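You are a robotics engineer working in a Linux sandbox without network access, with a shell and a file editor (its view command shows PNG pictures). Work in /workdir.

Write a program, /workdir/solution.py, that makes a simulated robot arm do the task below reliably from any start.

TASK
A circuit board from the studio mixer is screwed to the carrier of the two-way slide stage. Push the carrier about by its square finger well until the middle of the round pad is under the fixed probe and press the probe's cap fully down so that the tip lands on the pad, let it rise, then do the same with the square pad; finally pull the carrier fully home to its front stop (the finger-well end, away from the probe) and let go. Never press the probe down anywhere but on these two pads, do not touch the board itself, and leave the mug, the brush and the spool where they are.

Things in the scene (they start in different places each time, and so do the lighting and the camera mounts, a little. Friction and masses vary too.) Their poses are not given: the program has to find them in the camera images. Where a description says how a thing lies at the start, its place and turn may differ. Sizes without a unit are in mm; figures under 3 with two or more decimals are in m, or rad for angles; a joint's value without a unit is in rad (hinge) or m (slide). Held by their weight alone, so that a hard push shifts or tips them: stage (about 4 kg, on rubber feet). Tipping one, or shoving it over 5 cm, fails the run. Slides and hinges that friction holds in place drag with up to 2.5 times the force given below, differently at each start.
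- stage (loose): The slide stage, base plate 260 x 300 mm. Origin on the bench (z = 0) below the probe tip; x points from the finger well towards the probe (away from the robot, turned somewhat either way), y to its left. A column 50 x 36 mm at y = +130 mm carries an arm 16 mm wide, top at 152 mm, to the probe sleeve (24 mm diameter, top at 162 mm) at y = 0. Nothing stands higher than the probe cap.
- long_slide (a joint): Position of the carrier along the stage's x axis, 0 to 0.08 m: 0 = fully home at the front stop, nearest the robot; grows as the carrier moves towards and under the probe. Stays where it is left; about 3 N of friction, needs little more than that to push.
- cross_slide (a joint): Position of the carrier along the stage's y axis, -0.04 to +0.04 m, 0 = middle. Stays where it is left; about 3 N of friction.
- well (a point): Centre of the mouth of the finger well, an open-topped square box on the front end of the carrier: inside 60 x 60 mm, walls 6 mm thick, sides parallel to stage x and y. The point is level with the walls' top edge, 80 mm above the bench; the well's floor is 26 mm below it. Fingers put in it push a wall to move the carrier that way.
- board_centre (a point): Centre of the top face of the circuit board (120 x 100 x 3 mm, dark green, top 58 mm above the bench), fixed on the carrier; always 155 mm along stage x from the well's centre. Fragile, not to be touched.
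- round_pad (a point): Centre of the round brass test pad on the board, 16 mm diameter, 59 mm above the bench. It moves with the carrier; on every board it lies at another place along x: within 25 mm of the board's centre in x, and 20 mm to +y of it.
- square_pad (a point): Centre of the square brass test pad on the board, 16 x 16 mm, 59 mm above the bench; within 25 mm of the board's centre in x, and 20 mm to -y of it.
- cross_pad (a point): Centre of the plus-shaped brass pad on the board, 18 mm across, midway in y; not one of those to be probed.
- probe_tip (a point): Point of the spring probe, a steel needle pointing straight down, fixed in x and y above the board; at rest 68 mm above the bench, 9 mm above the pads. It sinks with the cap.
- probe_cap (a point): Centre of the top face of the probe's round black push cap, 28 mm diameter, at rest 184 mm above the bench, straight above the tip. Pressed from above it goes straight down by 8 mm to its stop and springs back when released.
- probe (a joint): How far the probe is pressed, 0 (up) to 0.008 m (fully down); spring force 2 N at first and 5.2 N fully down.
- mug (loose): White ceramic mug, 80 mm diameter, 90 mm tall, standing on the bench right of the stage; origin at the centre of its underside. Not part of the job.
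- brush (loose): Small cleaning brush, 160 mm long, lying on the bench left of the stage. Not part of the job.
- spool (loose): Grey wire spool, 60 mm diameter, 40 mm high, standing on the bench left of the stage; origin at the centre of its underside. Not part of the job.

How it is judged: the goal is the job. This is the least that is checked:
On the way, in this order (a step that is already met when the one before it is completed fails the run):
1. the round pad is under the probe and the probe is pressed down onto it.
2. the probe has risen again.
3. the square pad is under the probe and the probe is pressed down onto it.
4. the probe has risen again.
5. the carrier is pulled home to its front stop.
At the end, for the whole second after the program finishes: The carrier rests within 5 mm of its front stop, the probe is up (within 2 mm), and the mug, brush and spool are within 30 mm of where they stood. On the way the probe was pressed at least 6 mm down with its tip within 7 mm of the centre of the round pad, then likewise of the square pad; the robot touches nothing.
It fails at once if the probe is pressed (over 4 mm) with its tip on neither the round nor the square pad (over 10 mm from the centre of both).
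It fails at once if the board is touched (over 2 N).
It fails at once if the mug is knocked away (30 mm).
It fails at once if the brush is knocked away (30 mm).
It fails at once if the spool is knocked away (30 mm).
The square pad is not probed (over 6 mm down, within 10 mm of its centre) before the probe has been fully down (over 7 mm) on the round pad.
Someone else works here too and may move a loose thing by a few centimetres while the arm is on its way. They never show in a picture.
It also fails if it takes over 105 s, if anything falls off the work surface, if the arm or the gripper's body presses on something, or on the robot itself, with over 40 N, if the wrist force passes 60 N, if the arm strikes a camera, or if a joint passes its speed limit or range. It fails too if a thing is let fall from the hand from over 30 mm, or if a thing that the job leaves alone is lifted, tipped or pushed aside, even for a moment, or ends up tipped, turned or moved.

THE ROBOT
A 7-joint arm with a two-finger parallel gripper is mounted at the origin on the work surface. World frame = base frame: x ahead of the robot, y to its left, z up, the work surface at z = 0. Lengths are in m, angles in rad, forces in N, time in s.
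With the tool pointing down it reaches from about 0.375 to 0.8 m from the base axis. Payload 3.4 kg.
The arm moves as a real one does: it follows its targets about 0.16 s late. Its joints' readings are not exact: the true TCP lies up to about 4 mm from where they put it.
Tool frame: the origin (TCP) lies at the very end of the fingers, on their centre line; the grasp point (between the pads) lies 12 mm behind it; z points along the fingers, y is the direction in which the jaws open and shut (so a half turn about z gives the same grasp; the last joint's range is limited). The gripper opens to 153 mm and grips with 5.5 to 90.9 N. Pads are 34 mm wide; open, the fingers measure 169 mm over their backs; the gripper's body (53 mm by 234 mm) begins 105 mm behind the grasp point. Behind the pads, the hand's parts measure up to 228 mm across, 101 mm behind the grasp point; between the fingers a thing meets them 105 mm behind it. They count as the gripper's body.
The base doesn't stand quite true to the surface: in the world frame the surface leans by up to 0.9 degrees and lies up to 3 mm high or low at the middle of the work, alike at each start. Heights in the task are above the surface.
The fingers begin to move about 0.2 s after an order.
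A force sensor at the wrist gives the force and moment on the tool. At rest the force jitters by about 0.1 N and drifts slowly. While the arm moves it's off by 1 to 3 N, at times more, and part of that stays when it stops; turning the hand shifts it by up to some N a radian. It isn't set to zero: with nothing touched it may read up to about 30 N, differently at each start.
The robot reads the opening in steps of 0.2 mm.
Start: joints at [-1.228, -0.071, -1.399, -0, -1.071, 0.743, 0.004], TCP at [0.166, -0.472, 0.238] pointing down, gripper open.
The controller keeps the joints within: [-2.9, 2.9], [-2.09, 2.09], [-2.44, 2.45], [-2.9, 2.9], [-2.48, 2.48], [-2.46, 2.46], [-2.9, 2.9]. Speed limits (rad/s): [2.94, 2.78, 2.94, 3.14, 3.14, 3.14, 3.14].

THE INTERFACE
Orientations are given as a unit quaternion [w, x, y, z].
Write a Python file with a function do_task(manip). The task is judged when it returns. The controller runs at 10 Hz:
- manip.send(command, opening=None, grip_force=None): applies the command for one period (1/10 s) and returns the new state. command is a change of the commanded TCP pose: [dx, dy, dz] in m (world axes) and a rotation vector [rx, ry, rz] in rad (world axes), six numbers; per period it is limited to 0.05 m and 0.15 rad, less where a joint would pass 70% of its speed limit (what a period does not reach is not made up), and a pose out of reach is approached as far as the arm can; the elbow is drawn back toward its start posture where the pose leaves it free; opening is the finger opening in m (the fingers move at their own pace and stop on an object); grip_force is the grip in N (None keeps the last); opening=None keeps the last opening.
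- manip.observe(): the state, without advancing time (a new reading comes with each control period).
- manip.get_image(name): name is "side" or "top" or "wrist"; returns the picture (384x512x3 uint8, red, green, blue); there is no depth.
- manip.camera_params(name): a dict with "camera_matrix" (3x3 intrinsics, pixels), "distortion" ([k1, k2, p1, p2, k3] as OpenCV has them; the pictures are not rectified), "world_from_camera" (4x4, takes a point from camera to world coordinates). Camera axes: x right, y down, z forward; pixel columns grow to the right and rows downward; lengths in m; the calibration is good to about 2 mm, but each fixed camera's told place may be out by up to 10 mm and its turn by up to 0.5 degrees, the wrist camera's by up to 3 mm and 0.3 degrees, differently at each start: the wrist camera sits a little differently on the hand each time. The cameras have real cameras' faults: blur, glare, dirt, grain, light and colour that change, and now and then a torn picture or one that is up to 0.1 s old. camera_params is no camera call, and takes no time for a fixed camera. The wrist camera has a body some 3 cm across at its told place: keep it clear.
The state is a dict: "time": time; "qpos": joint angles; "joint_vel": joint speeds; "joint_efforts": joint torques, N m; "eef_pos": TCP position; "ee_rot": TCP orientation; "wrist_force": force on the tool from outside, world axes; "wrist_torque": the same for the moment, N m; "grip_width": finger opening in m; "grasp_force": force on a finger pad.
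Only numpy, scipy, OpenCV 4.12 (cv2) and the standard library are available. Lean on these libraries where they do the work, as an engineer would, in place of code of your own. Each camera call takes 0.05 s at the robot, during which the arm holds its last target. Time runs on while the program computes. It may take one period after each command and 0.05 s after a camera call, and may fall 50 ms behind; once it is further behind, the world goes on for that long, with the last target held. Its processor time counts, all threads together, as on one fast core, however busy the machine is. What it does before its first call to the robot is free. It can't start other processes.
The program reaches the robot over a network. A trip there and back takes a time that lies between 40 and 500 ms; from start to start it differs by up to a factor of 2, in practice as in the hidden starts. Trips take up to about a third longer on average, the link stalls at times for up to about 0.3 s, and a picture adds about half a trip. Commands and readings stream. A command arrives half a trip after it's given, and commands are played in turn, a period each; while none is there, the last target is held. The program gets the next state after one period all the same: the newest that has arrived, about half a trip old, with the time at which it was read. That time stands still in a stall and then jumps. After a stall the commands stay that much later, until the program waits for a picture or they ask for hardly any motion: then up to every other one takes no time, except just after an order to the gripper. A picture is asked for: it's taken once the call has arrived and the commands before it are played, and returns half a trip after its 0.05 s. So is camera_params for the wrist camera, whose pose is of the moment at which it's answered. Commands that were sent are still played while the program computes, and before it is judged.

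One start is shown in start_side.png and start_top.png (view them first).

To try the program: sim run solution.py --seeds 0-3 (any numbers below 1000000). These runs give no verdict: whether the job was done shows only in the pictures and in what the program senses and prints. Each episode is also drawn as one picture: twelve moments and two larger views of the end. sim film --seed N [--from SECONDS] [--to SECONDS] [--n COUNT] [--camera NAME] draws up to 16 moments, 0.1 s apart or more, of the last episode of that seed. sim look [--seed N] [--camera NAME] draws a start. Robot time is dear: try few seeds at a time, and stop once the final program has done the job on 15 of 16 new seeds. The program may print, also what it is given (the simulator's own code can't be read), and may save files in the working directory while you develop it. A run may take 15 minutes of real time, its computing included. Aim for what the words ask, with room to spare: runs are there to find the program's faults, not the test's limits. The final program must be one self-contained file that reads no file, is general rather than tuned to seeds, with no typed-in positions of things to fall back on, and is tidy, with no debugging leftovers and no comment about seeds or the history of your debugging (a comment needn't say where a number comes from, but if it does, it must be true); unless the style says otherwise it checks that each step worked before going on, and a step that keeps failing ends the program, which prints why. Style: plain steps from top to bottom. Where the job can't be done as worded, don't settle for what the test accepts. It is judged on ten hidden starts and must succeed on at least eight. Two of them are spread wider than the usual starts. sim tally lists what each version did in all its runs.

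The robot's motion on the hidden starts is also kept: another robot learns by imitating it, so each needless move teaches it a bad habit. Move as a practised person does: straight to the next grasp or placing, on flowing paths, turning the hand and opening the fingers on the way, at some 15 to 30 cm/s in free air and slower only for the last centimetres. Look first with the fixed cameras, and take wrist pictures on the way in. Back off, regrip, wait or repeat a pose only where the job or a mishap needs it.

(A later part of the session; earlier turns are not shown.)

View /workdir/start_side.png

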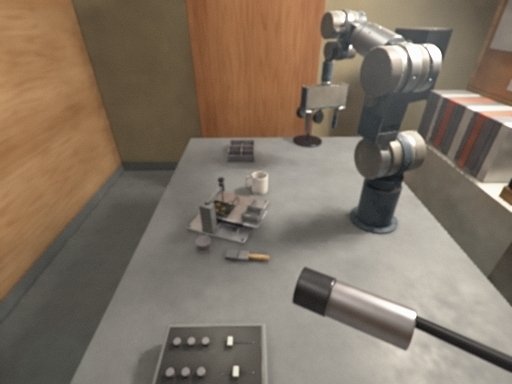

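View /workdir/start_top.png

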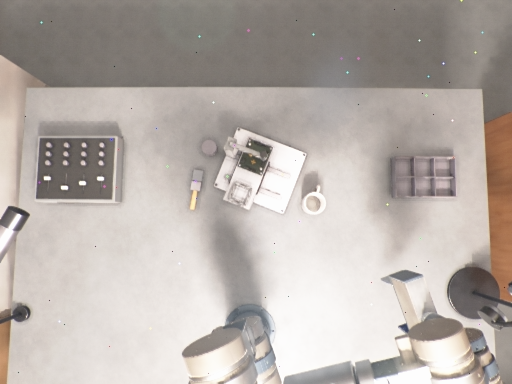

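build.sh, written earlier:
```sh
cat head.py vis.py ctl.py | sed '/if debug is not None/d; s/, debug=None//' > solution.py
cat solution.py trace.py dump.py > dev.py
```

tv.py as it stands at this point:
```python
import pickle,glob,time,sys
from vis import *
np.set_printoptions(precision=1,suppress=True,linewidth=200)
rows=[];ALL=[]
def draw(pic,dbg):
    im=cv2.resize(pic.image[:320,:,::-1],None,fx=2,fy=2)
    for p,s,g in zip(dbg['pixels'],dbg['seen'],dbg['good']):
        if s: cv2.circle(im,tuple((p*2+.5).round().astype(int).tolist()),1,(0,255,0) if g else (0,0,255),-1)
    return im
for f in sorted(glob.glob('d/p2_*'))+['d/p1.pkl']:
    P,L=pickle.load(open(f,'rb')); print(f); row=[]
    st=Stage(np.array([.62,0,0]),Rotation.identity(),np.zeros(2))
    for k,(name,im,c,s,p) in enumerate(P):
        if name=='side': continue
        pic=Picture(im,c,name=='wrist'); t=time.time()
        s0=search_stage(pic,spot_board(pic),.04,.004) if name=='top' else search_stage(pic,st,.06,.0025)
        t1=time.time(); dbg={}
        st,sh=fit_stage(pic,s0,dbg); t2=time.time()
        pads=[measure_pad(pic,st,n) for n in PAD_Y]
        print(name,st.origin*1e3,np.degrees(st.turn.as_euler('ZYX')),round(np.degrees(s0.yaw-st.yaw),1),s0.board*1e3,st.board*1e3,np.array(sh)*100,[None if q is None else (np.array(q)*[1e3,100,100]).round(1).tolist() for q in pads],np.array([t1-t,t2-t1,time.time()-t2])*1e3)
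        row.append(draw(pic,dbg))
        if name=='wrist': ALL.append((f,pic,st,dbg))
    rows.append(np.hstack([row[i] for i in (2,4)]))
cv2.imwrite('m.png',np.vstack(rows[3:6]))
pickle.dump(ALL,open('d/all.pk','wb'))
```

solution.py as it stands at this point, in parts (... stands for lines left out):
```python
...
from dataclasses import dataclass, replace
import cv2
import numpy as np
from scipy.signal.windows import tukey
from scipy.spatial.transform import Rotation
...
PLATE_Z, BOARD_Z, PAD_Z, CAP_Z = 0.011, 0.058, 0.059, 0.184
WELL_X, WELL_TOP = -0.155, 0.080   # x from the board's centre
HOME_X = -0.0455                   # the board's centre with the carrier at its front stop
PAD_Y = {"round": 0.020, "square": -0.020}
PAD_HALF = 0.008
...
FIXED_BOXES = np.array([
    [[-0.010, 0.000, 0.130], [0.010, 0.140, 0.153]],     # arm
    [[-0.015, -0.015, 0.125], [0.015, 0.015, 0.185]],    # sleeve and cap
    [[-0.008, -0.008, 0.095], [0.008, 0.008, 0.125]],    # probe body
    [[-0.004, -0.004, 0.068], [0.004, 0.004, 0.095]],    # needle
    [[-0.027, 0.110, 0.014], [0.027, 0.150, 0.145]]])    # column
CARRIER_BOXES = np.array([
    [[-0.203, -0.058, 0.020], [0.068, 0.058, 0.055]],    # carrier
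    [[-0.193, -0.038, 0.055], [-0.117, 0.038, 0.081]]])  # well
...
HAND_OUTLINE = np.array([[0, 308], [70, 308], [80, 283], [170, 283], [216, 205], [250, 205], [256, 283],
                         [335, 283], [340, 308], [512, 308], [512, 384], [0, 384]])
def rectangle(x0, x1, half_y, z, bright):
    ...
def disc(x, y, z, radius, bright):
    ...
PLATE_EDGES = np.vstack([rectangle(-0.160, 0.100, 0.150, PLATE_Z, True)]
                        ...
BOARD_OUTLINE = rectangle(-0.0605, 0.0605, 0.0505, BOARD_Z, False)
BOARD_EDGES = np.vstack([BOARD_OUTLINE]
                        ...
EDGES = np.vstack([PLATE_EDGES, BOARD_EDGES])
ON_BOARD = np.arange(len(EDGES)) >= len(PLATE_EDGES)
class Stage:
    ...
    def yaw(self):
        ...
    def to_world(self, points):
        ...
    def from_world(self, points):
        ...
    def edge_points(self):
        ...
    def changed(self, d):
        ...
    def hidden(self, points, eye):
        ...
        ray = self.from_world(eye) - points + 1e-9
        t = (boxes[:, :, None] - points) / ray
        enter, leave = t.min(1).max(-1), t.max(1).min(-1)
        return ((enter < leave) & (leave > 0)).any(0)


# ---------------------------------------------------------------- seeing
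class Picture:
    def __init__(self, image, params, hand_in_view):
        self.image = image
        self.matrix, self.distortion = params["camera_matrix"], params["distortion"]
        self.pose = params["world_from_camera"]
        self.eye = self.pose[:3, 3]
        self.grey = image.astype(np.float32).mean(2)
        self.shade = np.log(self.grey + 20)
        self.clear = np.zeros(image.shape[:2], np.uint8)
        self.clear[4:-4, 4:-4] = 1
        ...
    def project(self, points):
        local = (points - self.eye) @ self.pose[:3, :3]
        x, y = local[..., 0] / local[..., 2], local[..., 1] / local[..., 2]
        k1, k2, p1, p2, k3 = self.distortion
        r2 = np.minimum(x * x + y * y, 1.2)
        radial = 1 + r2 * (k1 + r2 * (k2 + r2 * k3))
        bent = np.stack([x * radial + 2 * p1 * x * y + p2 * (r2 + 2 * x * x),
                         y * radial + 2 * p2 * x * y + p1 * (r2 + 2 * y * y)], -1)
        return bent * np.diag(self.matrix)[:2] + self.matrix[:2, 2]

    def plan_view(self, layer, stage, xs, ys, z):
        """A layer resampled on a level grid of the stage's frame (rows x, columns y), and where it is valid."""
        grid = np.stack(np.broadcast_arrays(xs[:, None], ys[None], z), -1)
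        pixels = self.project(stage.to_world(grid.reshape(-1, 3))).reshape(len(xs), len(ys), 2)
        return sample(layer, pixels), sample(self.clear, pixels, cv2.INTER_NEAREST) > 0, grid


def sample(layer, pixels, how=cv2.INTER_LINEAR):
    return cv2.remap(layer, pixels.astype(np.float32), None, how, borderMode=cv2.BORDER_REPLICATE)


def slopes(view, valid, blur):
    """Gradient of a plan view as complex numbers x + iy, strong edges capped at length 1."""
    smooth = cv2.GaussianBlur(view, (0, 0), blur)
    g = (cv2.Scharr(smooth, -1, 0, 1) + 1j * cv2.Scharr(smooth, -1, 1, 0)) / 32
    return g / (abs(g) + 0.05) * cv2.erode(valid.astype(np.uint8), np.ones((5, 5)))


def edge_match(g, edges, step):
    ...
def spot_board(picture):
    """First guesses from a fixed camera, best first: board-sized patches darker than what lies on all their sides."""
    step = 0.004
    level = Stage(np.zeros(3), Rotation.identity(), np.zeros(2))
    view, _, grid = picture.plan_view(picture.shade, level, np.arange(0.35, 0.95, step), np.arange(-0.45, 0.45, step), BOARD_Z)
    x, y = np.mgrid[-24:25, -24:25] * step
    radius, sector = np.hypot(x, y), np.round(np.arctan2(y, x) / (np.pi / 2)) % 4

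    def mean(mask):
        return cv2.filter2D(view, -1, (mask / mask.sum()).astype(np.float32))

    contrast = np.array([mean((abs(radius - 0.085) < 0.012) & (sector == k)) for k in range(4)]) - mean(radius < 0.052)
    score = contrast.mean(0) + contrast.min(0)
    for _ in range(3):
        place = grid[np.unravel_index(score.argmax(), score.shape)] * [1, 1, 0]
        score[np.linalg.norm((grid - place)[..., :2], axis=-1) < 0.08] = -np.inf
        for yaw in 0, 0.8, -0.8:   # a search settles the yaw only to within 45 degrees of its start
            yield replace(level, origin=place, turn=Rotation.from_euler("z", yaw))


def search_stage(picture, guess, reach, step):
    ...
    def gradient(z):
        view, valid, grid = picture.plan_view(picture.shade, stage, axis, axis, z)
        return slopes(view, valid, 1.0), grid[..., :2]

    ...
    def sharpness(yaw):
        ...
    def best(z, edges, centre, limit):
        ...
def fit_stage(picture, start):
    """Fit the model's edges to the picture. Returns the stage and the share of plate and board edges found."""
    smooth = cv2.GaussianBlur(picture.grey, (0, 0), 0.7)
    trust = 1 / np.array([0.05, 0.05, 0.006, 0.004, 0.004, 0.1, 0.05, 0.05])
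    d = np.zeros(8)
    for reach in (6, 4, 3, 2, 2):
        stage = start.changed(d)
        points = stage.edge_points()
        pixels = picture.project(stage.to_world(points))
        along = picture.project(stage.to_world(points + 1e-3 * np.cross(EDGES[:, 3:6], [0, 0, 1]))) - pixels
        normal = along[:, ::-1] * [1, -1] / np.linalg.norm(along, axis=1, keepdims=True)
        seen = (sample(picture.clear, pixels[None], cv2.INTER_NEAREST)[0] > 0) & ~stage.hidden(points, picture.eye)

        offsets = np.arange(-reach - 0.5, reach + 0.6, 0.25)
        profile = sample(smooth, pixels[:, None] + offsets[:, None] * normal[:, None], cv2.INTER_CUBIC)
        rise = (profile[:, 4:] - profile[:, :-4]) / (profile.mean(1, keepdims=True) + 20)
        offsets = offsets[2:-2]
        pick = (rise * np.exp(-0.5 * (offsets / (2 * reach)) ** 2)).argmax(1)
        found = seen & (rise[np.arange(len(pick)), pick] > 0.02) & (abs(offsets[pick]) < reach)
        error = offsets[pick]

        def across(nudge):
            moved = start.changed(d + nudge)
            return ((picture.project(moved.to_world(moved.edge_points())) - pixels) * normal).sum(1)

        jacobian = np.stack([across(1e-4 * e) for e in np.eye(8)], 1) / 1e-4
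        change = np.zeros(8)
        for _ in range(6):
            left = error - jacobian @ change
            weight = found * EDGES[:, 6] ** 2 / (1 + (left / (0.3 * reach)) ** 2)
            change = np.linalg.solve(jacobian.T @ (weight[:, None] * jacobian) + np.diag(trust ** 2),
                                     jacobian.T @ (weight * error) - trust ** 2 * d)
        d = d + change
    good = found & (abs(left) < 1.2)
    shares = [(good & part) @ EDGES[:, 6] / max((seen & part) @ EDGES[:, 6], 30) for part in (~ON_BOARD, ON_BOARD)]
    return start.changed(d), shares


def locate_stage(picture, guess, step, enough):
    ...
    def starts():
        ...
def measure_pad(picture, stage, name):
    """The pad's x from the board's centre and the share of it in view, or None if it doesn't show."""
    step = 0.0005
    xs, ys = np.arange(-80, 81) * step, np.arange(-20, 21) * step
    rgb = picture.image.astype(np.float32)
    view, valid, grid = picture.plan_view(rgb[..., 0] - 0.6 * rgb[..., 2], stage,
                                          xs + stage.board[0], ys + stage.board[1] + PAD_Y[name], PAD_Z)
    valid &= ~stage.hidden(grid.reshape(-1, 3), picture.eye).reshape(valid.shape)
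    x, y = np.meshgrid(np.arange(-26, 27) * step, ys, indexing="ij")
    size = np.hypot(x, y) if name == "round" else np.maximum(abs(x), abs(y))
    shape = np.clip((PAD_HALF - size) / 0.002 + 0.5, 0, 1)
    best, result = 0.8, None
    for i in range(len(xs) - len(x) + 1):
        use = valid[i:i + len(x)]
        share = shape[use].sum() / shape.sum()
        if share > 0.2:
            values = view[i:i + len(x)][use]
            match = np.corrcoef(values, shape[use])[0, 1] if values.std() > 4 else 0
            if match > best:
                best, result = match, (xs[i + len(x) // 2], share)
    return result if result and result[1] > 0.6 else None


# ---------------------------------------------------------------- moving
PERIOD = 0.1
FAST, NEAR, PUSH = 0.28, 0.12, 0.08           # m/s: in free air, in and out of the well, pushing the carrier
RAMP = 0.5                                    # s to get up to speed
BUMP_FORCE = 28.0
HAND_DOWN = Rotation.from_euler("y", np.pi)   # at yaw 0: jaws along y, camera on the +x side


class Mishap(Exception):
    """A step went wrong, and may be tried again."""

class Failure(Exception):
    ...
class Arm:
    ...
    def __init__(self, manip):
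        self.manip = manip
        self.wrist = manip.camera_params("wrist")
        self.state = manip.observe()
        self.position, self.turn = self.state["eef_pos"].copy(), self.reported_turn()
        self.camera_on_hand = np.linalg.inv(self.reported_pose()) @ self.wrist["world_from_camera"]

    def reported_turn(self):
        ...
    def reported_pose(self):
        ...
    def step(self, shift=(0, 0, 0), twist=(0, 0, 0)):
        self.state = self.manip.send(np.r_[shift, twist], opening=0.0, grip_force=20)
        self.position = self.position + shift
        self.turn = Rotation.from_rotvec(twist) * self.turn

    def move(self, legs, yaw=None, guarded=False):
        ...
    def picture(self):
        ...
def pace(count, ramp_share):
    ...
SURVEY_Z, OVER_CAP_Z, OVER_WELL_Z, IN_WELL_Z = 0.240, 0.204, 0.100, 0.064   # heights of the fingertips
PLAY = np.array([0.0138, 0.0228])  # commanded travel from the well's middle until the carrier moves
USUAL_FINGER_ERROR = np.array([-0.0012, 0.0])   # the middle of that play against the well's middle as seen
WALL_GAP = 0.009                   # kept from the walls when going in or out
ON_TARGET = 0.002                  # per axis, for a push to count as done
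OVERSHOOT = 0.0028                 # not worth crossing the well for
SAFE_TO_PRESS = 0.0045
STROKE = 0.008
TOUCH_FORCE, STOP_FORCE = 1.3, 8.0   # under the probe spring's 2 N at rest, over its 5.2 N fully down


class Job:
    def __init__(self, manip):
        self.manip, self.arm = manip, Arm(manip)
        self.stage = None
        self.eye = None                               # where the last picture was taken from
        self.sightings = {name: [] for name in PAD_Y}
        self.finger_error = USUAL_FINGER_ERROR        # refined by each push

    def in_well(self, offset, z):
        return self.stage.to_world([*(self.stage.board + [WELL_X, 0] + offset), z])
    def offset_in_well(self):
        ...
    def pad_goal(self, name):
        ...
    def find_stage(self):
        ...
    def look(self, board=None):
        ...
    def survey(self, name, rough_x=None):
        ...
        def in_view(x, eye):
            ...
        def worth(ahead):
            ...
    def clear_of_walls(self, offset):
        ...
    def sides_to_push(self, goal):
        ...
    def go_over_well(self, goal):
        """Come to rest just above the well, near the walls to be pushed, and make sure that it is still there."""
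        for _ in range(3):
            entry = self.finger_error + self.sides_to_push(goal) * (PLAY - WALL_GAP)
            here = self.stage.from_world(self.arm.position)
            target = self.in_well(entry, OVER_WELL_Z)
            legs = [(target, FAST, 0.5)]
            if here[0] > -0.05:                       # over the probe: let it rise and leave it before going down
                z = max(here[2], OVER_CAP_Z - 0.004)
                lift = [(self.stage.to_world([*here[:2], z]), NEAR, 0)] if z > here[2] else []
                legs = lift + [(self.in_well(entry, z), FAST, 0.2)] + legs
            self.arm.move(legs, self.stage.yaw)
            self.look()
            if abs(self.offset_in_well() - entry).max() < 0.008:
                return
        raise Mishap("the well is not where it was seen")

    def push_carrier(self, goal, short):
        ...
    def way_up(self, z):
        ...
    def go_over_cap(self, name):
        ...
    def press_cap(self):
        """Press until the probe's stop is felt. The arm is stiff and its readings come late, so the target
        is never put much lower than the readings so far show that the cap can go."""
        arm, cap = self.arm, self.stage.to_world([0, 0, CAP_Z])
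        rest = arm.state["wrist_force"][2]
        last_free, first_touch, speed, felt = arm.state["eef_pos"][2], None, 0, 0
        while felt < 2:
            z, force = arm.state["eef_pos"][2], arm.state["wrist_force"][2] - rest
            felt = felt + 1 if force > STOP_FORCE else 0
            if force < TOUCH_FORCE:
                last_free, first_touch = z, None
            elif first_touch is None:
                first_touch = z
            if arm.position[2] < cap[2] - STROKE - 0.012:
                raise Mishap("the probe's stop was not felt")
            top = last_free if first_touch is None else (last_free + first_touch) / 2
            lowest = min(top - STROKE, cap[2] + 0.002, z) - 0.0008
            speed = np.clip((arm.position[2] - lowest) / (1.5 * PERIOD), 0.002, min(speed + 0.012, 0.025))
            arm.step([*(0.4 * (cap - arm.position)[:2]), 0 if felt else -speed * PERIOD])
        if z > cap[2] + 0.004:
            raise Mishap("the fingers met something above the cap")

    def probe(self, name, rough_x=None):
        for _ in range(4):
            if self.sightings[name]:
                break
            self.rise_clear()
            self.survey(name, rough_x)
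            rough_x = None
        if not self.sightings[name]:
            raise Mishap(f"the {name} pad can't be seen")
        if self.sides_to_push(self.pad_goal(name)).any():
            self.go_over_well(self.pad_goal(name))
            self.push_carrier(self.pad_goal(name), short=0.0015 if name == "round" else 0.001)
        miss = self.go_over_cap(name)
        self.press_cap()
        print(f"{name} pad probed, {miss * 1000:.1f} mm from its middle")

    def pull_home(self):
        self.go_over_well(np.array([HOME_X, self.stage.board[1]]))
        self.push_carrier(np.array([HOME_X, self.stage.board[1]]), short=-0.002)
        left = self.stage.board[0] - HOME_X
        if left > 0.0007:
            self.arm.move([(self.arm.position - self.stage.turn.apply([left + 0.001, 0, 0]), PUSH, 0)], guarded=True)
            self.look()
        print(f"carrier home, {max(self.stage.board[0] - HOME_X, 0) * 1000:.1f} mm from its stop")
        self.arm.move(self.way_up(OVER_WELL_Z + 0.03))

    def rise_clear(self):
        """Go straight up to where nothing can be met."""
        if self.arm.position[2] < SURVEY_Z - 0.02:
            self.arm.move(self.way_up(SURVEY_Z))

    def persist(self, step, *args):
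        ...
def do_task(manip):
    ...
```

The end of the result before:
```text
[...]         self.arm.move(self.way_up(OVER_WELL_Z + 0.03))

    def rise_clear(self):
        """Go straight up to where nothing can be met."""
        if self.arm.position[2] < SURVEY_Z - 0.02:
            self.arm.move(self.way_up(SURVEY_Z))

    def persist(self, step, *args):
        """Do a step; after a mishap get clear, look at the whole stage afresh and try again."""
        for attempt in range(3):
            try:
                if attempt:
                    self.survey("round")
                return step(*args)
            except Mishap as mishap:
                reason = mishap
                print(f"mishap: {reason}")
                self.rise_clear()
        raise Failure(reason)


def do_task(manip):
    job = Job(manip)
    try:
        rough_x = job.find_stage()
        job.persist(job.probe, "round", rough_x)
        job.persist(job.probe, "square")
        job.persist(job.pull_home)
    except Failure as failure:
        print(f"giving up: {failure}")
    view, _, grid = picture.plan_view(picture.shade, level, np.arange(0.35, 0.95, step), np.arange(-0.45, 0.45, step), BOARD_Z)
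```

```bash
cd /workdir; python3 - <<'E'
s=open('vis.py').read()
a=s.index("        x, y = local[..., 0] /"); b=s.index("    def plan_view")
s=s[:a]+"        return cv2.projectPoints(local, np.zeros(3), np.zeros(3), self.matrix, self.distortion)[0][:, 0]\n\n"+s[b:]
s=s.replace("""    view, _, grid = picture.plan_view(picture.shade, level, np.arange(0.35, 0.95, step), np.arange(-0.45, 0.45, step), BOARD_Z)
""","""    workspace = np.arange(0.35, 0.95, step), np.arange(-0.45, 0.45, step)
    view, _, grid = picture.plan_view(picture.shade, level, *workspace, BOARD_Z)
""")
s=s.replace("def slopes(view, valid, blur):","def slopes(view, valid):").replace("(0, 0), blur)","(0, 0), 1.0)").replace("slopes(view, valid, 1.0)","slopes(view, valid)")
s=s.replace("0.1, 0.05, 0.05])\n","0.1, 0.05, 0.05])   # in the start, as in changed()\n")
s=s.replace("    for reach in (6, 4, 3, 2, 2):\n","    for reach in (6, 4, 3, 2, 2):   # pixels\n")
s=s.replace("        offsets = np.arange(-reach","        # Find each edge as the steepest rise in brightness along its normal.\n        offsets = np.arange(-reach")
s=s.replace("        def across(nudge):","        # Move the model onto the edges by least squares, playing down those that disagree.\n        def across(nudge):")
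s=s.replace("    best, result = 0.8, None\n","    best, result = 0.8, None   # slide the pad's shape along its row, comparing only what is in view\n")
s=s.replace("class Picture:\n","class Picture:\n    \"\"\"A camera's image with its calibration; `clear` marks the pixels that show the scene.\"\"\"\n\n")
open('vis.py','w').write(s)
s=open('ctl.py').read()
s=s.replace("FAST, NEAR, PUSH = 0.28, 0.12, 0.08           # m/s: in free air, in and out of the well, pushing the carrier\n","FAST, NEAR, PUSH = 0.28, 0.12, 0.08           # m/s: in free air, in and out of the well, pushing the carrier\nPRESS = 0.025                                 # m/s on the probe's cap\n")
s=s.replace("min(speed + 0.012, 0.025)","min(speed + PRESS / 2, PRESS)")
s=s.replace('@ self.wrist["world_from_camera"]\n','@ self.wrist["world_from_camera"]\n        self.readings = []                            # (height, vertical force) of each period\n',1)
s=s.replace("        self.turn = Rotation.from_rotvec(twist) * self.turn\n","        self.turn = Rotation.from_rotvec(twist) * self.turn\n        self.readings.append((self.state[\"eef_pos\"][2], self.state[\"wrist_force\"][2]))\n")
s=s.replace("# refined by each push\n","# refined by each push\n        self.press = None                             # (height, force at rest) of a press not yet released\n")
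s=s.replace('''                z = max(here[2], OVER_CAP_Z - 0.004)
                lift = [(self.stage.to_world([*here[:2], z]), NEAR, 0)] if z > here[2] else []
                legs = lift + [(self.in_well(entry, z), FAST, 0.2)] + legs
            self.arm.move(legs, self.stage.yaw)
            self.look()
''','''                z = max(here[2], OVER_CAP_Z - 0.004)
                lift = [(self.arm.position + [0, 0, STROKE + 0.002], PRESS, 0),
                        (self.stage.to_world([*here[:2], z]), NEAR, 0.2)] if z > here[2] else []
                legs = lift + [(self.in_well(entry, z), FAST, 0.2)] + legs
            self.arm.move(legs, self.stage.yaw)
            self.check_probe_rose()
            self.look()
''')
s=s.replace('''            raise Mishap("the fingers met something above the cap")
''','''            raise Mishap("the fingers met something above the cap")
        self.press, arm.readings = (z, rest), []

    def check_probe_rose(self):
        """While the fingers rose from a press, the probe's spring must have kept pushing on them."""
        if self.press:
            (bottom, rest), self.press = self.press, None
            spring = [force - rest for z, force in set(self.arm.readings) if 0.001 < z - bottom < STROKE - 0.001]
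            if len(spring) > 1 and max(spring) < 0.5:
                raise Failure("the probe stays down, and would scratch the board")
''')
s=s.replace('''        """Go straight up to where nothing can be met."""
''','''        """Go straight up to where nothing can be met."""
        self.press = None
''')
s=s.replace("    def probe(self, name, rough_x=None):\n","    def probe(self, name, rough_x=None):\n        \"\"\"Find the pad, bring it under the probe and press.\"\"\"\n")
s=s.replace("    def pull_home(self):\n","    def pull_home(self):\n        \"\"\"Pull the carrier only just against its stop, since a firm pull drags the whole stage, and let go.\"\"\"\n")
s=s.replace("class Job:\n","class Job:\n    \"\"\"The steps of the job, and what has been seen so far.\"\"\"\n\n")
open('ctl.py','w').write(s)
open('trace.py','a').write('''
_cr=Job.check_probe_rose
def cr(J):
    if J.press: print('  spring',[(round(float(z-J.press[0])*1e3,1),round(float(f-J.press[1]),1)) for z,f in J.arm.readings if .001<z-J.press[0]<.007])
    _cr(J)
Job.check_probe_rose=cr
''')
E
sh build.sh; awk 'length>120' solution.py; python3 tv.py 2>&1 | sed -n 1,5p | cut -c1-200
cat > tp.py <<'E'
import pickle,glob,time
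from solution import *
D=[];T=[]
for f in glob.glob('d/r_*'):
    for l in pickle.load(open(f,'rb')):
        if l['t']<2 or l['q']<.7: continue
        t=time.process_time(); s,q=locate_stage(Picture(l['image'],l['params'],True),Stage(*l['guess']),.0025,.85); T.append(time.process_time()-t); D.append(abs(s.board-l['res'][2]).max())
print(len(D),max(D),np.percentile(T,[50,90,100]))
E
python3 tp.py; sim run dev.py --seeds 100-101 | grep -v picture | cut -c1-190
```

```text
d/p2_0.582_0.192.pkl
Traceback (most recent call last):
  File "/workdir/tv.py", line 16, in <module>
    s0=search_stage(pic,spot_board(pic),.04,.004) if name=='top' else search_stage(pic,st,.06,.0025)
       ~~~~~~~~~~~~^^^^^^^^^^^^^^^^^^^^^^^^^^^^^^
140 8.666678485980128e-15 [0.01324584 0.31393461 0.56214635]
seed 100: ran (28.7 s, 0.17 s of it while the program computed)
  peaks (forces smoothed over 0.04 s; joint_speed as a share of its limit): {'wrist_N': 13.47, 'joint_speed': 0.31}
  printed:
      top [655.6 119.1  -0. ] 1.4 [32.8 23.1] 0.0145
      3.9 [659.5 135.8  -4. ] 1.3 b [33.5 22.9] off [ 20.  -16.5] z 244 lag [ 0.6  1.4 -0.5] F [ 16.6 -15.3  -7.7]
      5.4 [659.8 135.5  -2.3] 1.3 b [32.9 23. ] off [ -5.7 -13.6] z 98 lag [-1.4  0.2 -2.3] F [ 16.8 -15.9  -8.1]
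      8.0 [659.  135.4  -1.7] 1.4 b [-11.4 -18.6] off [-15.3 -22.3] z 63 lag [-3.2 -0.4 -1.6] F [ 22.6 -11.6 -10.5]
      8.6 [659.  135.5  -1.8] 1.4 b [-14.4 -19.2] off [-15.  -21.8] z 64 lag [-2.8  0.1 -1.2] F [ 22.4 -11.5 -13.9]
      10.6 [656.9 135.6  -4.4] 1.3 b [-14.7 -19.4] off [171.5  19.4] z 207 lag [ 1.   0.7 -1.4] F [ 16.6 -15.5  -7.9]
      press 9.9:-0.2 7.2:-0.0 4.9:-0.7 3.2:1.4 2.5:1.8 1.0:2.5 -1.1:4.0 -2.6:4.0 -3.1:4.4 -3.3:4.7 -3.7:4.5 -4.1:8.7 -4.1:8.8 -4.1:10.1
      pads {'round': [(14.0, 1.0)], 'square': [(20.5, 1.0), (21.0, 1.0)]}
    round pad probed, 0.9 mm from its middle
      spring [(2.8, 3.3), (5.4, 2.3)]
      15.2 [660.6 135.7  -1.7] 1.4 b [-14.7 -19.4] off [-10.2  14.1] z 97 lag [-1.3 -0.1 -2.3] F [ 16.6 -16.1  -8.1]
      17.4 [659.2 134.8  -1.3] 1.3 b [-19.6  20.5] off [-14.3  21.9] z 64 lag [-2.2  0.9 -1.2] F [ 22.4 -20.  -11. ]
      19.5 [657.3 135.6  -4.5] 1.4 b [-19.6  20.3] off [176.4 -21.3] z 207 lag [ 0.9  0.3 -1.5] F [ 16.8 -15.6  -8.2]
      press 10.6:0.3 8.4:0.2 5.9:0.2 4.1:2.0 2.5:2.2 1.5:2.5 -0.2:3.1 -1.7:3.6 -2.2:4.1 -2.5:4.5 -2.8:4.2 -3.3:4.3 -3.6:4.8 -3.8:4.7 -4.0:7.4 -4.0:8.3 -4.0:10.3 -4.1:11.9
      pads {'round': [(14.0, 1.0), (15.0, 0.8)], 'square': [(20.5, 1.0), (21.0, 1.0)]}
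    square pad probed, 1.2 mm from its middle
      spring [(2.7, 3.2), (4.5, 3.6)]
      24.6 [660.7 135.6  -1.8] 1.4 b [-19.6  20.4] off [-9.9 -0.6] z 97 lag [-1.2 -0.3 -2.3] F [ 17.  -15.6  -8.2]
      26.5 [659.7 135.   -1.2] 1.4 b [-45.6  20.5] off [-16.4  -0.1] z 63 lag [-4.3  0.3 -1.6] F [ 26.2 -18.1 -14.7]
    carrier home, 0.0 mm from its stop
    d/r_656_119.pkl [0.81, 0.99, 0.99, 0.94, 0.97, 0.99, 1.0, 0.98, 0.99, 0.96, 0.93]
seed 101: ran (27.78 s, 0.05 s of it while the program computed)
  peaks (forces smoothed over 0.04 s; joint_speed as a share of its limit): {'wrist_N': 14.64, 'joint_speed': 0.3}
  printed:
      top [623.3  83.2  -0. ] 27.3 [-21.6  33.9] 0.017
      3.5 [623.2  85.8  -2.6] 27.5 b [-21.4  34.9] off [23.8 -2.8] z 243 lag [ 0.4  1.2 -0.6] F [ -2.4 -30.   -5.8]
      4.9 [624.   86.4  -0.5] 27.6 b [-21.4  35.1] off [  2.6 -13.9] z 98 lag [-1.   0.3 -1.7] F [ -2.3 -29.6  -5.8]
      7.4 [621.8  86.8  -1.2] 27.6 b [-20.  -19.4] off [ 14.4 -23.2] z 65 lag [ 2.4 -0.5 -0.4] F [ -7.9 -23.2  -2.2]
      9.6 [623.5  87.2  -3. ] 27.6 b [-20.2 -19.7] off [173.   20.2] z 206 lag [-0.3  0.9 -1.2] F [ -2.5 -29.7  -5.8]
      press 9.3:0.2 6.7:-0.7 4.5:-0.9 2.7:1.1 1.8:1.8 0.4:2.6 -1.8:3.5 -3.6:4.7 -4.9:4.3 -5.2:10.9 -5.1:10.9 -5.2:12.3
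      pads {'round': [(18.5, 1.0)], 'square': [(-7.0, 1.0), (-7.0, 1.0)]}
    round pad probed, 1.7 mm from its middle
      spring [(2.5, 3.0), (4.9, 2.2), (6.8, 1.8)]
      14.1 [624.4  86.3  -1.3] 27.5 b [-20.2 -19.1] off [ 3.3 14.5] z 99 lag [-1.3  0.2 -2.3] F [ -2.7 -29.9  -5.6]
      16.5 [622.5  86.1  -0.6] 27.5 b [ 5.3 18.5] off [15.1 23.1] z 63 lag [ 0.4  1.9 -0.8] F [ -8.1 -35.9  -3.5]
      18.5 [620.4  85.3  -3.5] 27.6 b [ 5.4 18.2] off [151.6 -18.5] z 207 lag [ 0.8  0.7 -1.6] F [ -3.  -29.7  -5.8]
      press 9.7:0.3 7.5:0.3 5.3:-0.1 3.7:-0.0 2.5:1.6 1.2:2.8 -0.9:3.5 -3.0:4.1 -4.0:4.7 -4.6:7.1 -4.6:7.4 -4.6:9.4 -4.7:11.2 -4.7:12.6
      pads {'round': [(18.5, 1.0), (18.5, 1.0)], 'square': [(-7.0, 1.0), (-7.0, 1.0), (-7.5, 0.7)]}
    square pad probed, 2.4 mm from its middle
      spring [(2.6, 2.7), (4.7, 2.6), (6.7, 2.0)]
      23.2 [624.   86.2  -1.1] 27.5 b [ 5.5 18.7] off [-9.3  0.9] z 98 lag [-1.3  0.6 -2.3] F [ -3.2 -29.7  -6.2]
      25.6 [622.7  86.8  -0.4] 27.6 b [-45.1  18.5] off [-16.1   0.5] z 63 lag [-3.5 -1.1 -1.5] F [  6.5 -27.5 -10.1]
    carrier home, 0.4 mm from its stop
    d/r_623_83.pkl [0.82, 0.98, 1.0, 0.94, 0.91, 1.0, 0.94, 0.95, 0.98, 0.89]
2 run
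```

```bash
cd /workdir; for r in 2000-2001 2002-2003 2004-2005 2006-2007; do sim run solution.py --seeds $r > f_$r.txt & done; wait; cat f_200[0-7]-*.txt
```

```text
seed 2000: ran (31.68 s, 0.06 s of it while the program computed)
  peaks (forces smoothed over 0.04 s; joint_speed as a share of its limit): {'wrist_N': 14.51, 'joint_speed': 0.29}
  printed:
    round pad probed, 1.1 mm from its middle
    square pad probed, 1.1 mm from its middle
    carrier home, 0.0 mm from its stop
seed 2001: ran (30.19 s)
  peaks (forces smoothed over 0.04 s; joint_speed as a share of its limit): {'wrist_N': 16.54, 'joint_speed': 0.3}
  printed:
    round pad probed, 0.9 mm from its middle
    square pad probed, 0.9 mm from its middle
    carrier home, 0.6 mm from its stop
seed 2000 drawn, picture: /workdir/pics/film_32_2000.png
seed 2001 drawn, picture: /workdir/pics/film_32_2001.png
2 run
seed 2002: ran (30.8 s, 0.24 s of it while the program computed)
  peaks (forces smoothed over 0.04 s; joint_speed as a share of its limit): {'wrist_N': 16.47, 'joint_speed': 0.29}
  printed:
    round pad probed, 1.7 mm from its middle
    square pad probed, 2.0 mm from its middle
    carrier home, 0.4 mm from its stop
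seed 2003: ran (30.16 s)
  peaks (forces smoothed over 0.04 s; joint_speed as a share of its limit): {'wrist_N': 25.98, 'joint_speed': 0.31}
  printed:
    round pad probed, 0.8 mm from its middle
    square pad probed, 2.4 mm from its middle
    carrier home, 0.1 mm from its stop
seed 2002 drawn, picture: /workdir/pics/film_35_2002.png
seed 2003 drawn, picture: /workdir/pics/film_35_2003.png
2 run
seed 2004: ran (20.3 s)
  peaks (forces smoothed over 0.04 s; joint_speed as a share of its limit): {'wrist_N': 2.22, 'joint_speed': 0.27}
  printed:
    mishap: the round pad can't be seen
    mishap: the round pad can't be seen
    mishap: the round pad can't be seen
    giving up: the round pad can't be seen
seed 2005: ran (29.47 s, 0.06 s of it while the program computed)
  peaks (forces smoothed over 0.04 s; joint_speed as a share of its limit): {'wrist_N': 12.74, 'joint_speed': 0.32}
  printed:
    round pad probed, 2.4 mm from its middle
    square pad probed, 0.3 mm from its middle
    carrier home, 0.0 mm from its stop
seed 2004 drawn, picture: /workdir/pics/film_36_2004.png
seed 2005 drawn, picture: /workdir/pics/film_36_2005.png
2 run
seed 2006: ran (29.21 s, 0.33 s of it while the program computed)
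  peaks (forces smoothed over 0.04 s; joint_speed as a share of its limit): {'wrist_N': 12.39, 'joint_speed': 0.34}
  printed:
    round pad probed, 0.8 mm from its middle
    square pad probed, 1.0 mm from its middle
    carrier home, 0.3 mm from its stop
seed 2007: ran (28.77 s, 0.05 s of it while the program computed)
  peaks (forces smoothed over 0.04 s; joint_speed as a share of its limit): {'wrist_N': 12.49, 'joint_speed': 0.33}
  printed:
    round pad probed, 1.0 mm from its middle
    square pad probed, 2.0 mm from its middle
    carrier home, 0.1 mm from its stop
seed 2006 drawn, picture: /workdir/pics/film_31_2006.png
seed 2007 drawn, picture: /workdir/pics/film_31_2007.png
2 run
```

```bash
cd /workdir; sim run dev.py --seeds 2004 | cut -c1-170 | tee o1.txt; f=$(grep -o 'd/r_[^ ]*pkl' o1.txt); cp $f d/bad.pkl; python3 - <<'E'
import pickle,cv2,numpy as np
L=pickle.load(open('d/bad.pkl','rb'))
cv2.imwrite('m.png',np.vstack([np.hstack([cv2.resize(L[i]['image'][:300,80:400,::-1],None,fx=3,fy=3,interpolation=cv2.INTER_CUBIC) for i in r]) for r in ((1,2),(3,4))]))
E
```

View /workdir/m.png

```text
seed 2004: ran (20.3 s)
  peaks (forces smoothed over 0.04 s; joint_speed as a share of its limit): {'wrist_N': 2.22, 'joint_speed': 0.27}
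  printed:
      top [704.3 -79.5  -0. ] 2.7 [-1.1  2.6] 0.002
      3.5 [704.5 -78.3  -5.3] 2.8 b [-1.   2.4] off [134.7  -1.3] z 245 lag [ 0.9  1.1 -0.6] F [-1.1  7.2  2.6]
      4.9 [705.  -78.5  -5.7] 2.9 b [-1.   2.5] off [24.5  0.6] z 240 lag [-1.4  0.5 -1.4] F [-0.8  6.4  2.7]
      6.2 [703.9 -78.1  -5. ] 2.8 b [-1.1  2.6] off [136.1  -0.6] z 239 lag [ 0.8  0.7 -0.4] F [-1.5  6.6  2.1]
      7.5 [704.8 -78.4  -6.1] 2.8 b [-0.5  2.5] off [23.5  0.6] z 241 lag [-1.   0.3 -0.6] F [-1.1  7.   2.2]
    mishap: the round pad can't be seen
      8.8 [704.2 -78.1  -5.1] 2.8 b [-1.   2.5] off [136.1  -0.5] z 239 lag [ 0.8  0.6 -0.5] F [-1.5  6.9  2.5]
      9.4 [703.8 -78.2  -5.6] 2.8 b [-0.9  2.5] off [135.4   0.1] z 240 lag [-0.1  0.4 -0.8] F [-1.1  6.9  2.3]
      10.7 [705.1 -78.4  -6.1] 2.8 b [-0.5  2.6] off [23.3  0.5] z 241 lag [-1.1  0.2 -0.8] F [-0.8  6.8  2.5]
      12.0 [703.8 -78.   -5. ] 2.8 b [-1.   2.6] off [136.8  -0.5] z 239 lag [ 0.8  0.6 -0.4] F [-1.1  7.   2.5]
      13.2 [703.8 -78.4  -6.5] 2.8 b [-0.7  2.5] off [24.7  0.7] z 241 lag [-1.4  0.3 -0.5] F [-1.   6.5  2.4]
    mishap: the round pad can't be seen
      14.5 [703.9 -78.1  -5.2] 2.8 b [-0.9  2.5] off [135.2  -0.5] z 239 lag [ 0.8  0.6 -0.4] F [-1.1  7.   2.8]
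      15.1 [704.5 -78.3  -5.7] 2.8 b [-1.2  2.6] off [134.4   0.3] z 240 lag [-0.2  0.4 -0.9] F [-0.9  6.7  2.8]
      16.4 [705.3 -78.5  -5.8] 2.8 b [-0.8  2.6] off [23.9  0.4] z 240 lag [-1.   0.2 -0.7] F [-1.   6.6  2.5]
      17.7 [704.  -78.   -4.8] 2.8 b [-1.1  2.5] off [136.5  -0.5] z 239 lag [ 0.7  0.6 -0.4] F [-1.2  6.4  2.4]
      18.9 [705.5 -78.6  -6. ] 2.8 b [-0.8  2.6] off [23.3  0.9] z 241 lag [-1.1  0.2 -0.8] F [-1.2  7.3  2.6]
    mishap: the round pad can't be seen
    giving up: the round pad can't be seen
    d/r_704_-80.pkl [0.78, 1.0, 1.0, 1.0, 1.0, 1.0, 1.0, 1.0, 1.0, 1.0, 1.0, 1.0, 1.0, 1.0, 1.0]
seed 2004 drawn, picture: /workdir/pics/film_37_2004.png
1 run
```

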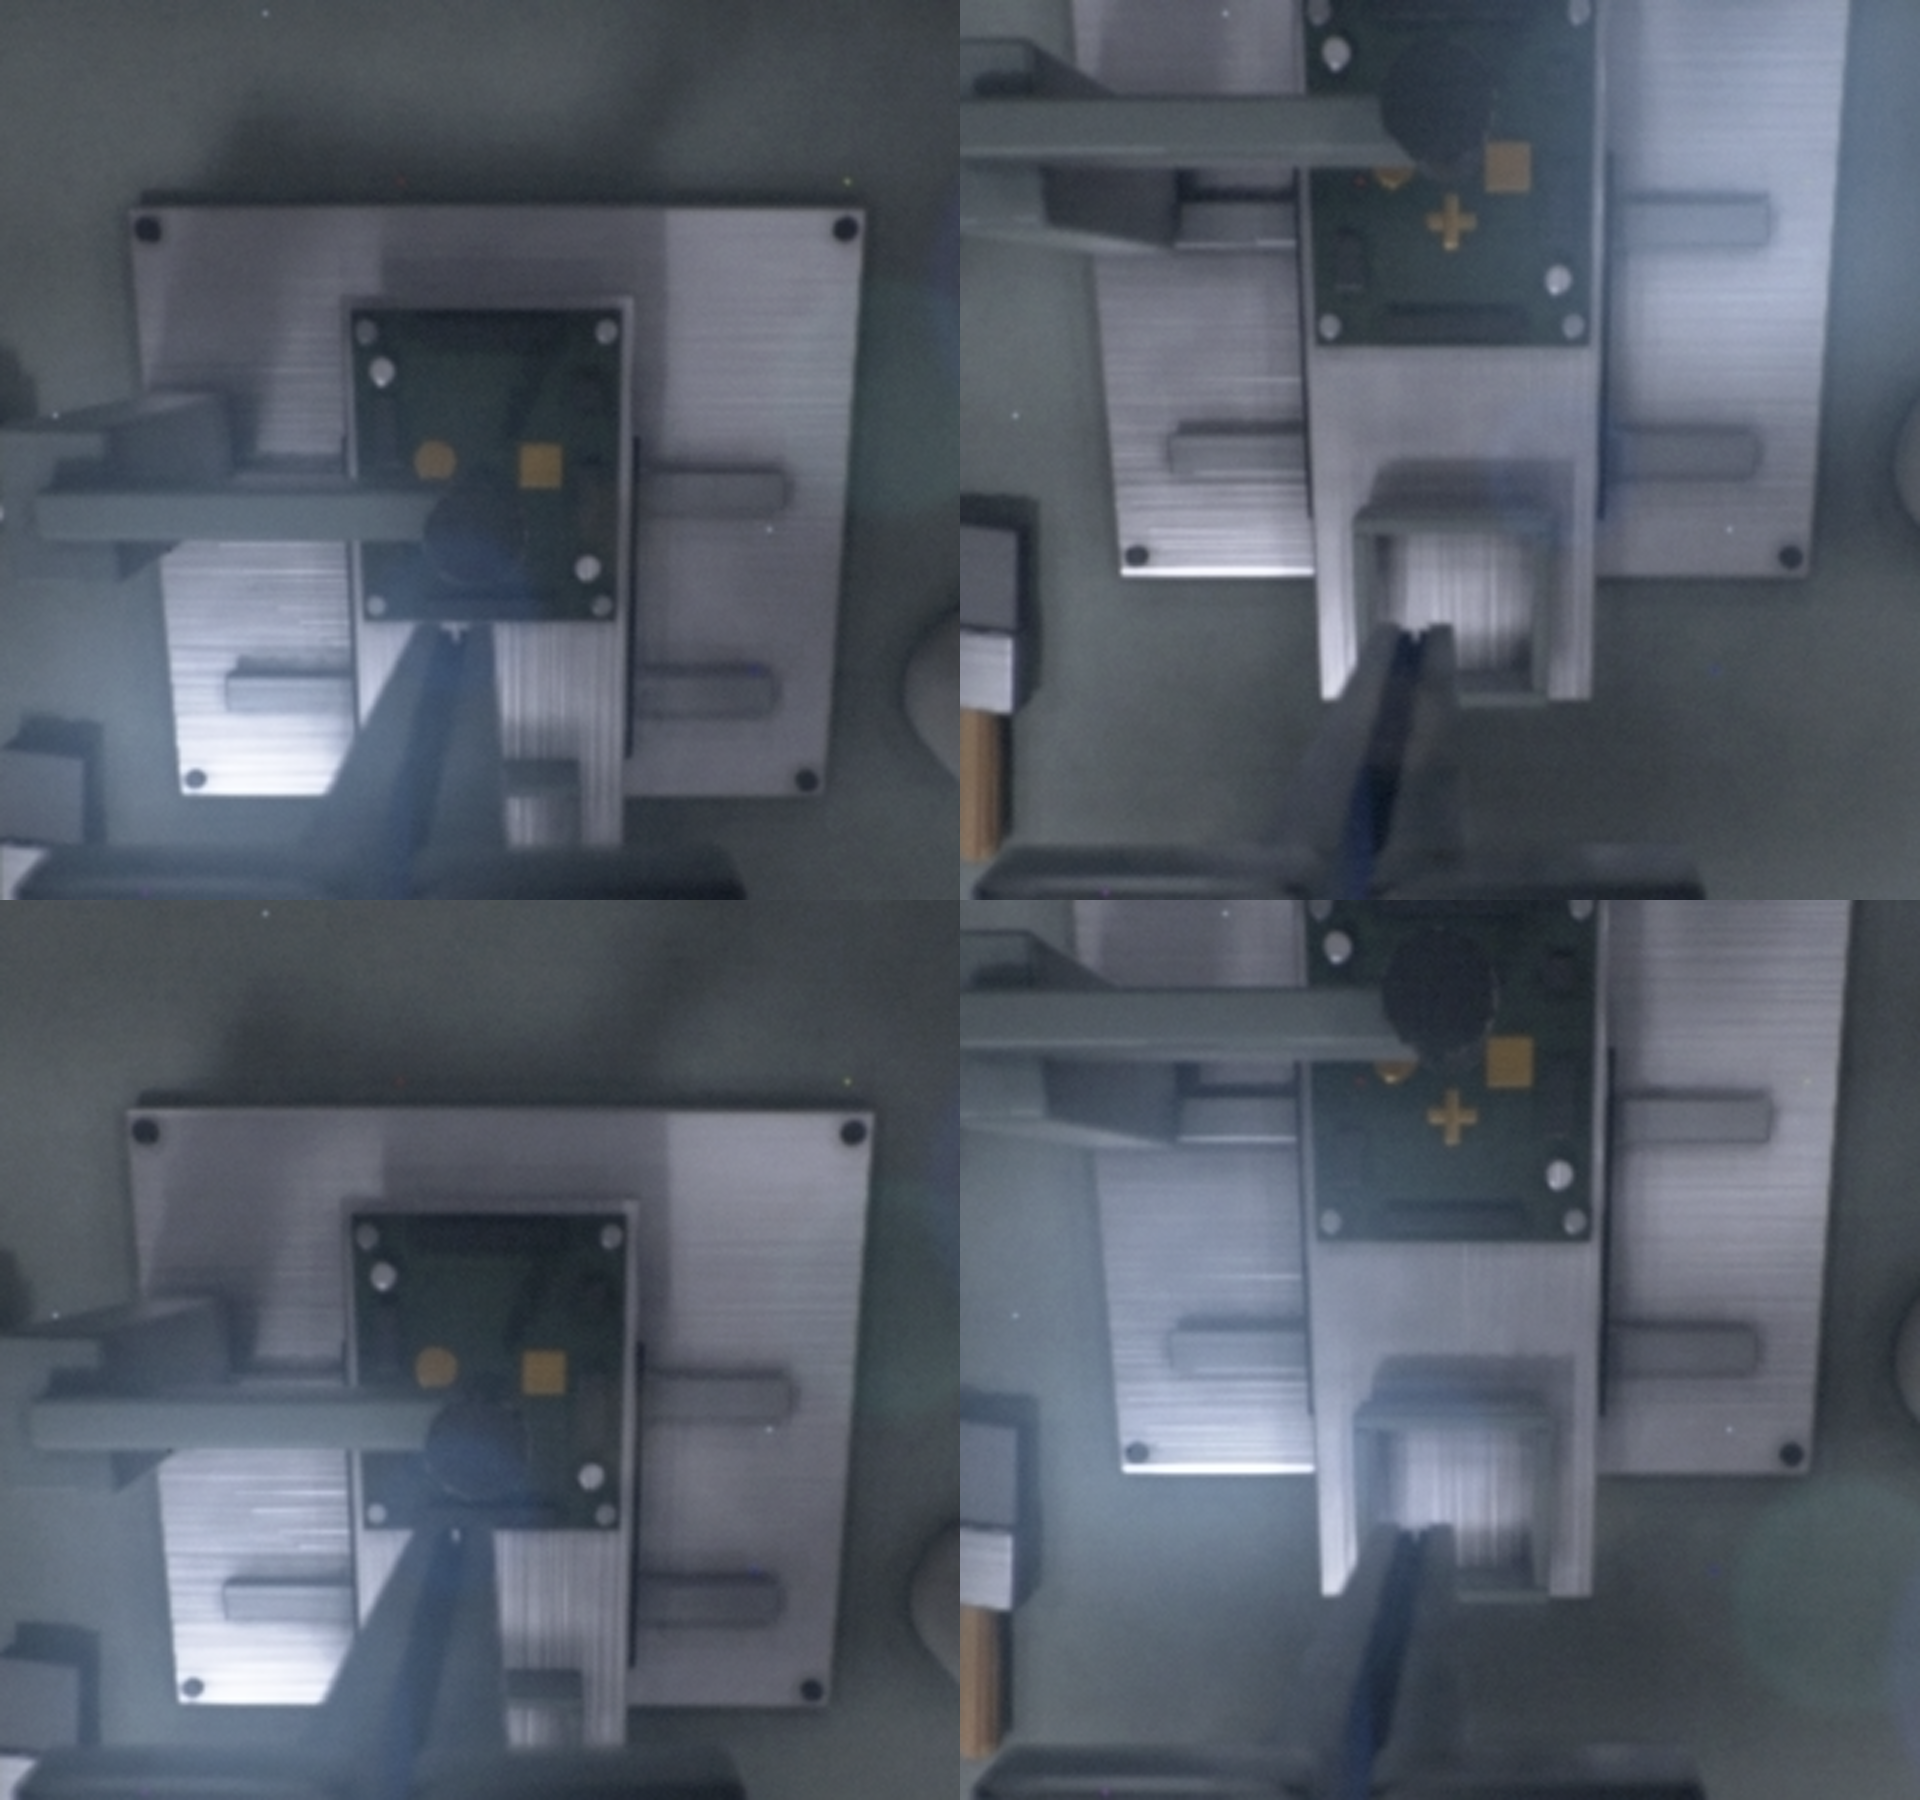

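```bash
cd /workdir; cat > ov.py <<'E'
import pickle,glob,sys
from solution import *
items=[pickle.load(open('d/bad.pkl','rb'))[i] for i in (1,2)]
items+=[pickle.load(open('d/r_649_-12.pkl','rb'))[i] for i in (1,3,4,6)]
for f,pic,st,_ in [pickle.load(open('d/all.pk','rb'))[i] for i in (0,12,18,24,25,30)]:
    items.append(dict(image=pic.image,params=dict(camera_matrix=pic.matrix,distortion=pic.distortion,world_from_camera=pic.pose),res=(st.origin,st.turn,st.board)))
out=[]
for l in items:
    pic=Picture(l['image'],l['params'],True); st=Stage(*l['res']); ax=np.arange(-.055,.055,.00025)
    v,ok,g=pic.plan_view(pic.image,st,-ax+st.board[0],-ax+st.board[1],PAD_Z); h=st.hidden(g.reshape(-1,3),pic.eye).reshape(ok.shape)|~ok
    v=cv2.normalize(np.sqrt(v[...,::-1].astype(np.float32)),None,0,255,cv2.NORM_MINMAX).astype(np.uint8)
    cv2.drawContours(v,cv2.findContours(h.astype(np.uint8),cv2.RETR_LIST,cv2.CHAIN_APPROX_NONE)[0],-1,(0,0,255)); out.append(v); print([measure_pad(pic,st,n) for n in PAD_Y])
cv2.imwrite('m.png',np.vstack([np.hstack(out[i:i+4]) for i in (0,4,8)]))
E
python3 - <<'E'
import re
s=open('tv.py').read()
s=s.replace("search_stage(pic,spot_board(pic),.04,.004)","search_stage(pic,next(spot_board(pic)),.04,.004)").replace("[1e3,100,100]","[1e3,100]")
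open('tv.py','w').write(s)
E
python3 tv.py >/dev/null; python3 ov.py
```

View /workdir/m.png

```text
[None, (np.float64(0.0025), np.float64(0.7137998056365403))]
[None, None]
[(np.float64(-0.016), np.float64(1.0)), (np.float64(-0.0225), np.float64(1.0))]
[None, (np.float64(-0.022), np.float64(1.0))]
[None, (np.float64(-0.0225), np.float64(1.0))]
[None, None]
[(np.float64(-0.005), np.float64(1.0)), (np.float64(-0.023), np.float64(1.0))]
[None, (np.float64(-0.0165), np.float64(1.0))]
[(np.float64(-0.0245), np.float64(1.0)), (np.float64(0.0165), np.float64(0.7769679300291545))]
[(np.float64(-0.016), np.float64(0.9920311710520878)), (np.float64(-0.023), np.float64(1.0))]
[None, None]
[(np.float64(0.009000000000000001), np.float64(0.7363187469051106)), (np.float64(-0.0085), np.float64(0.923469387755102))]
```

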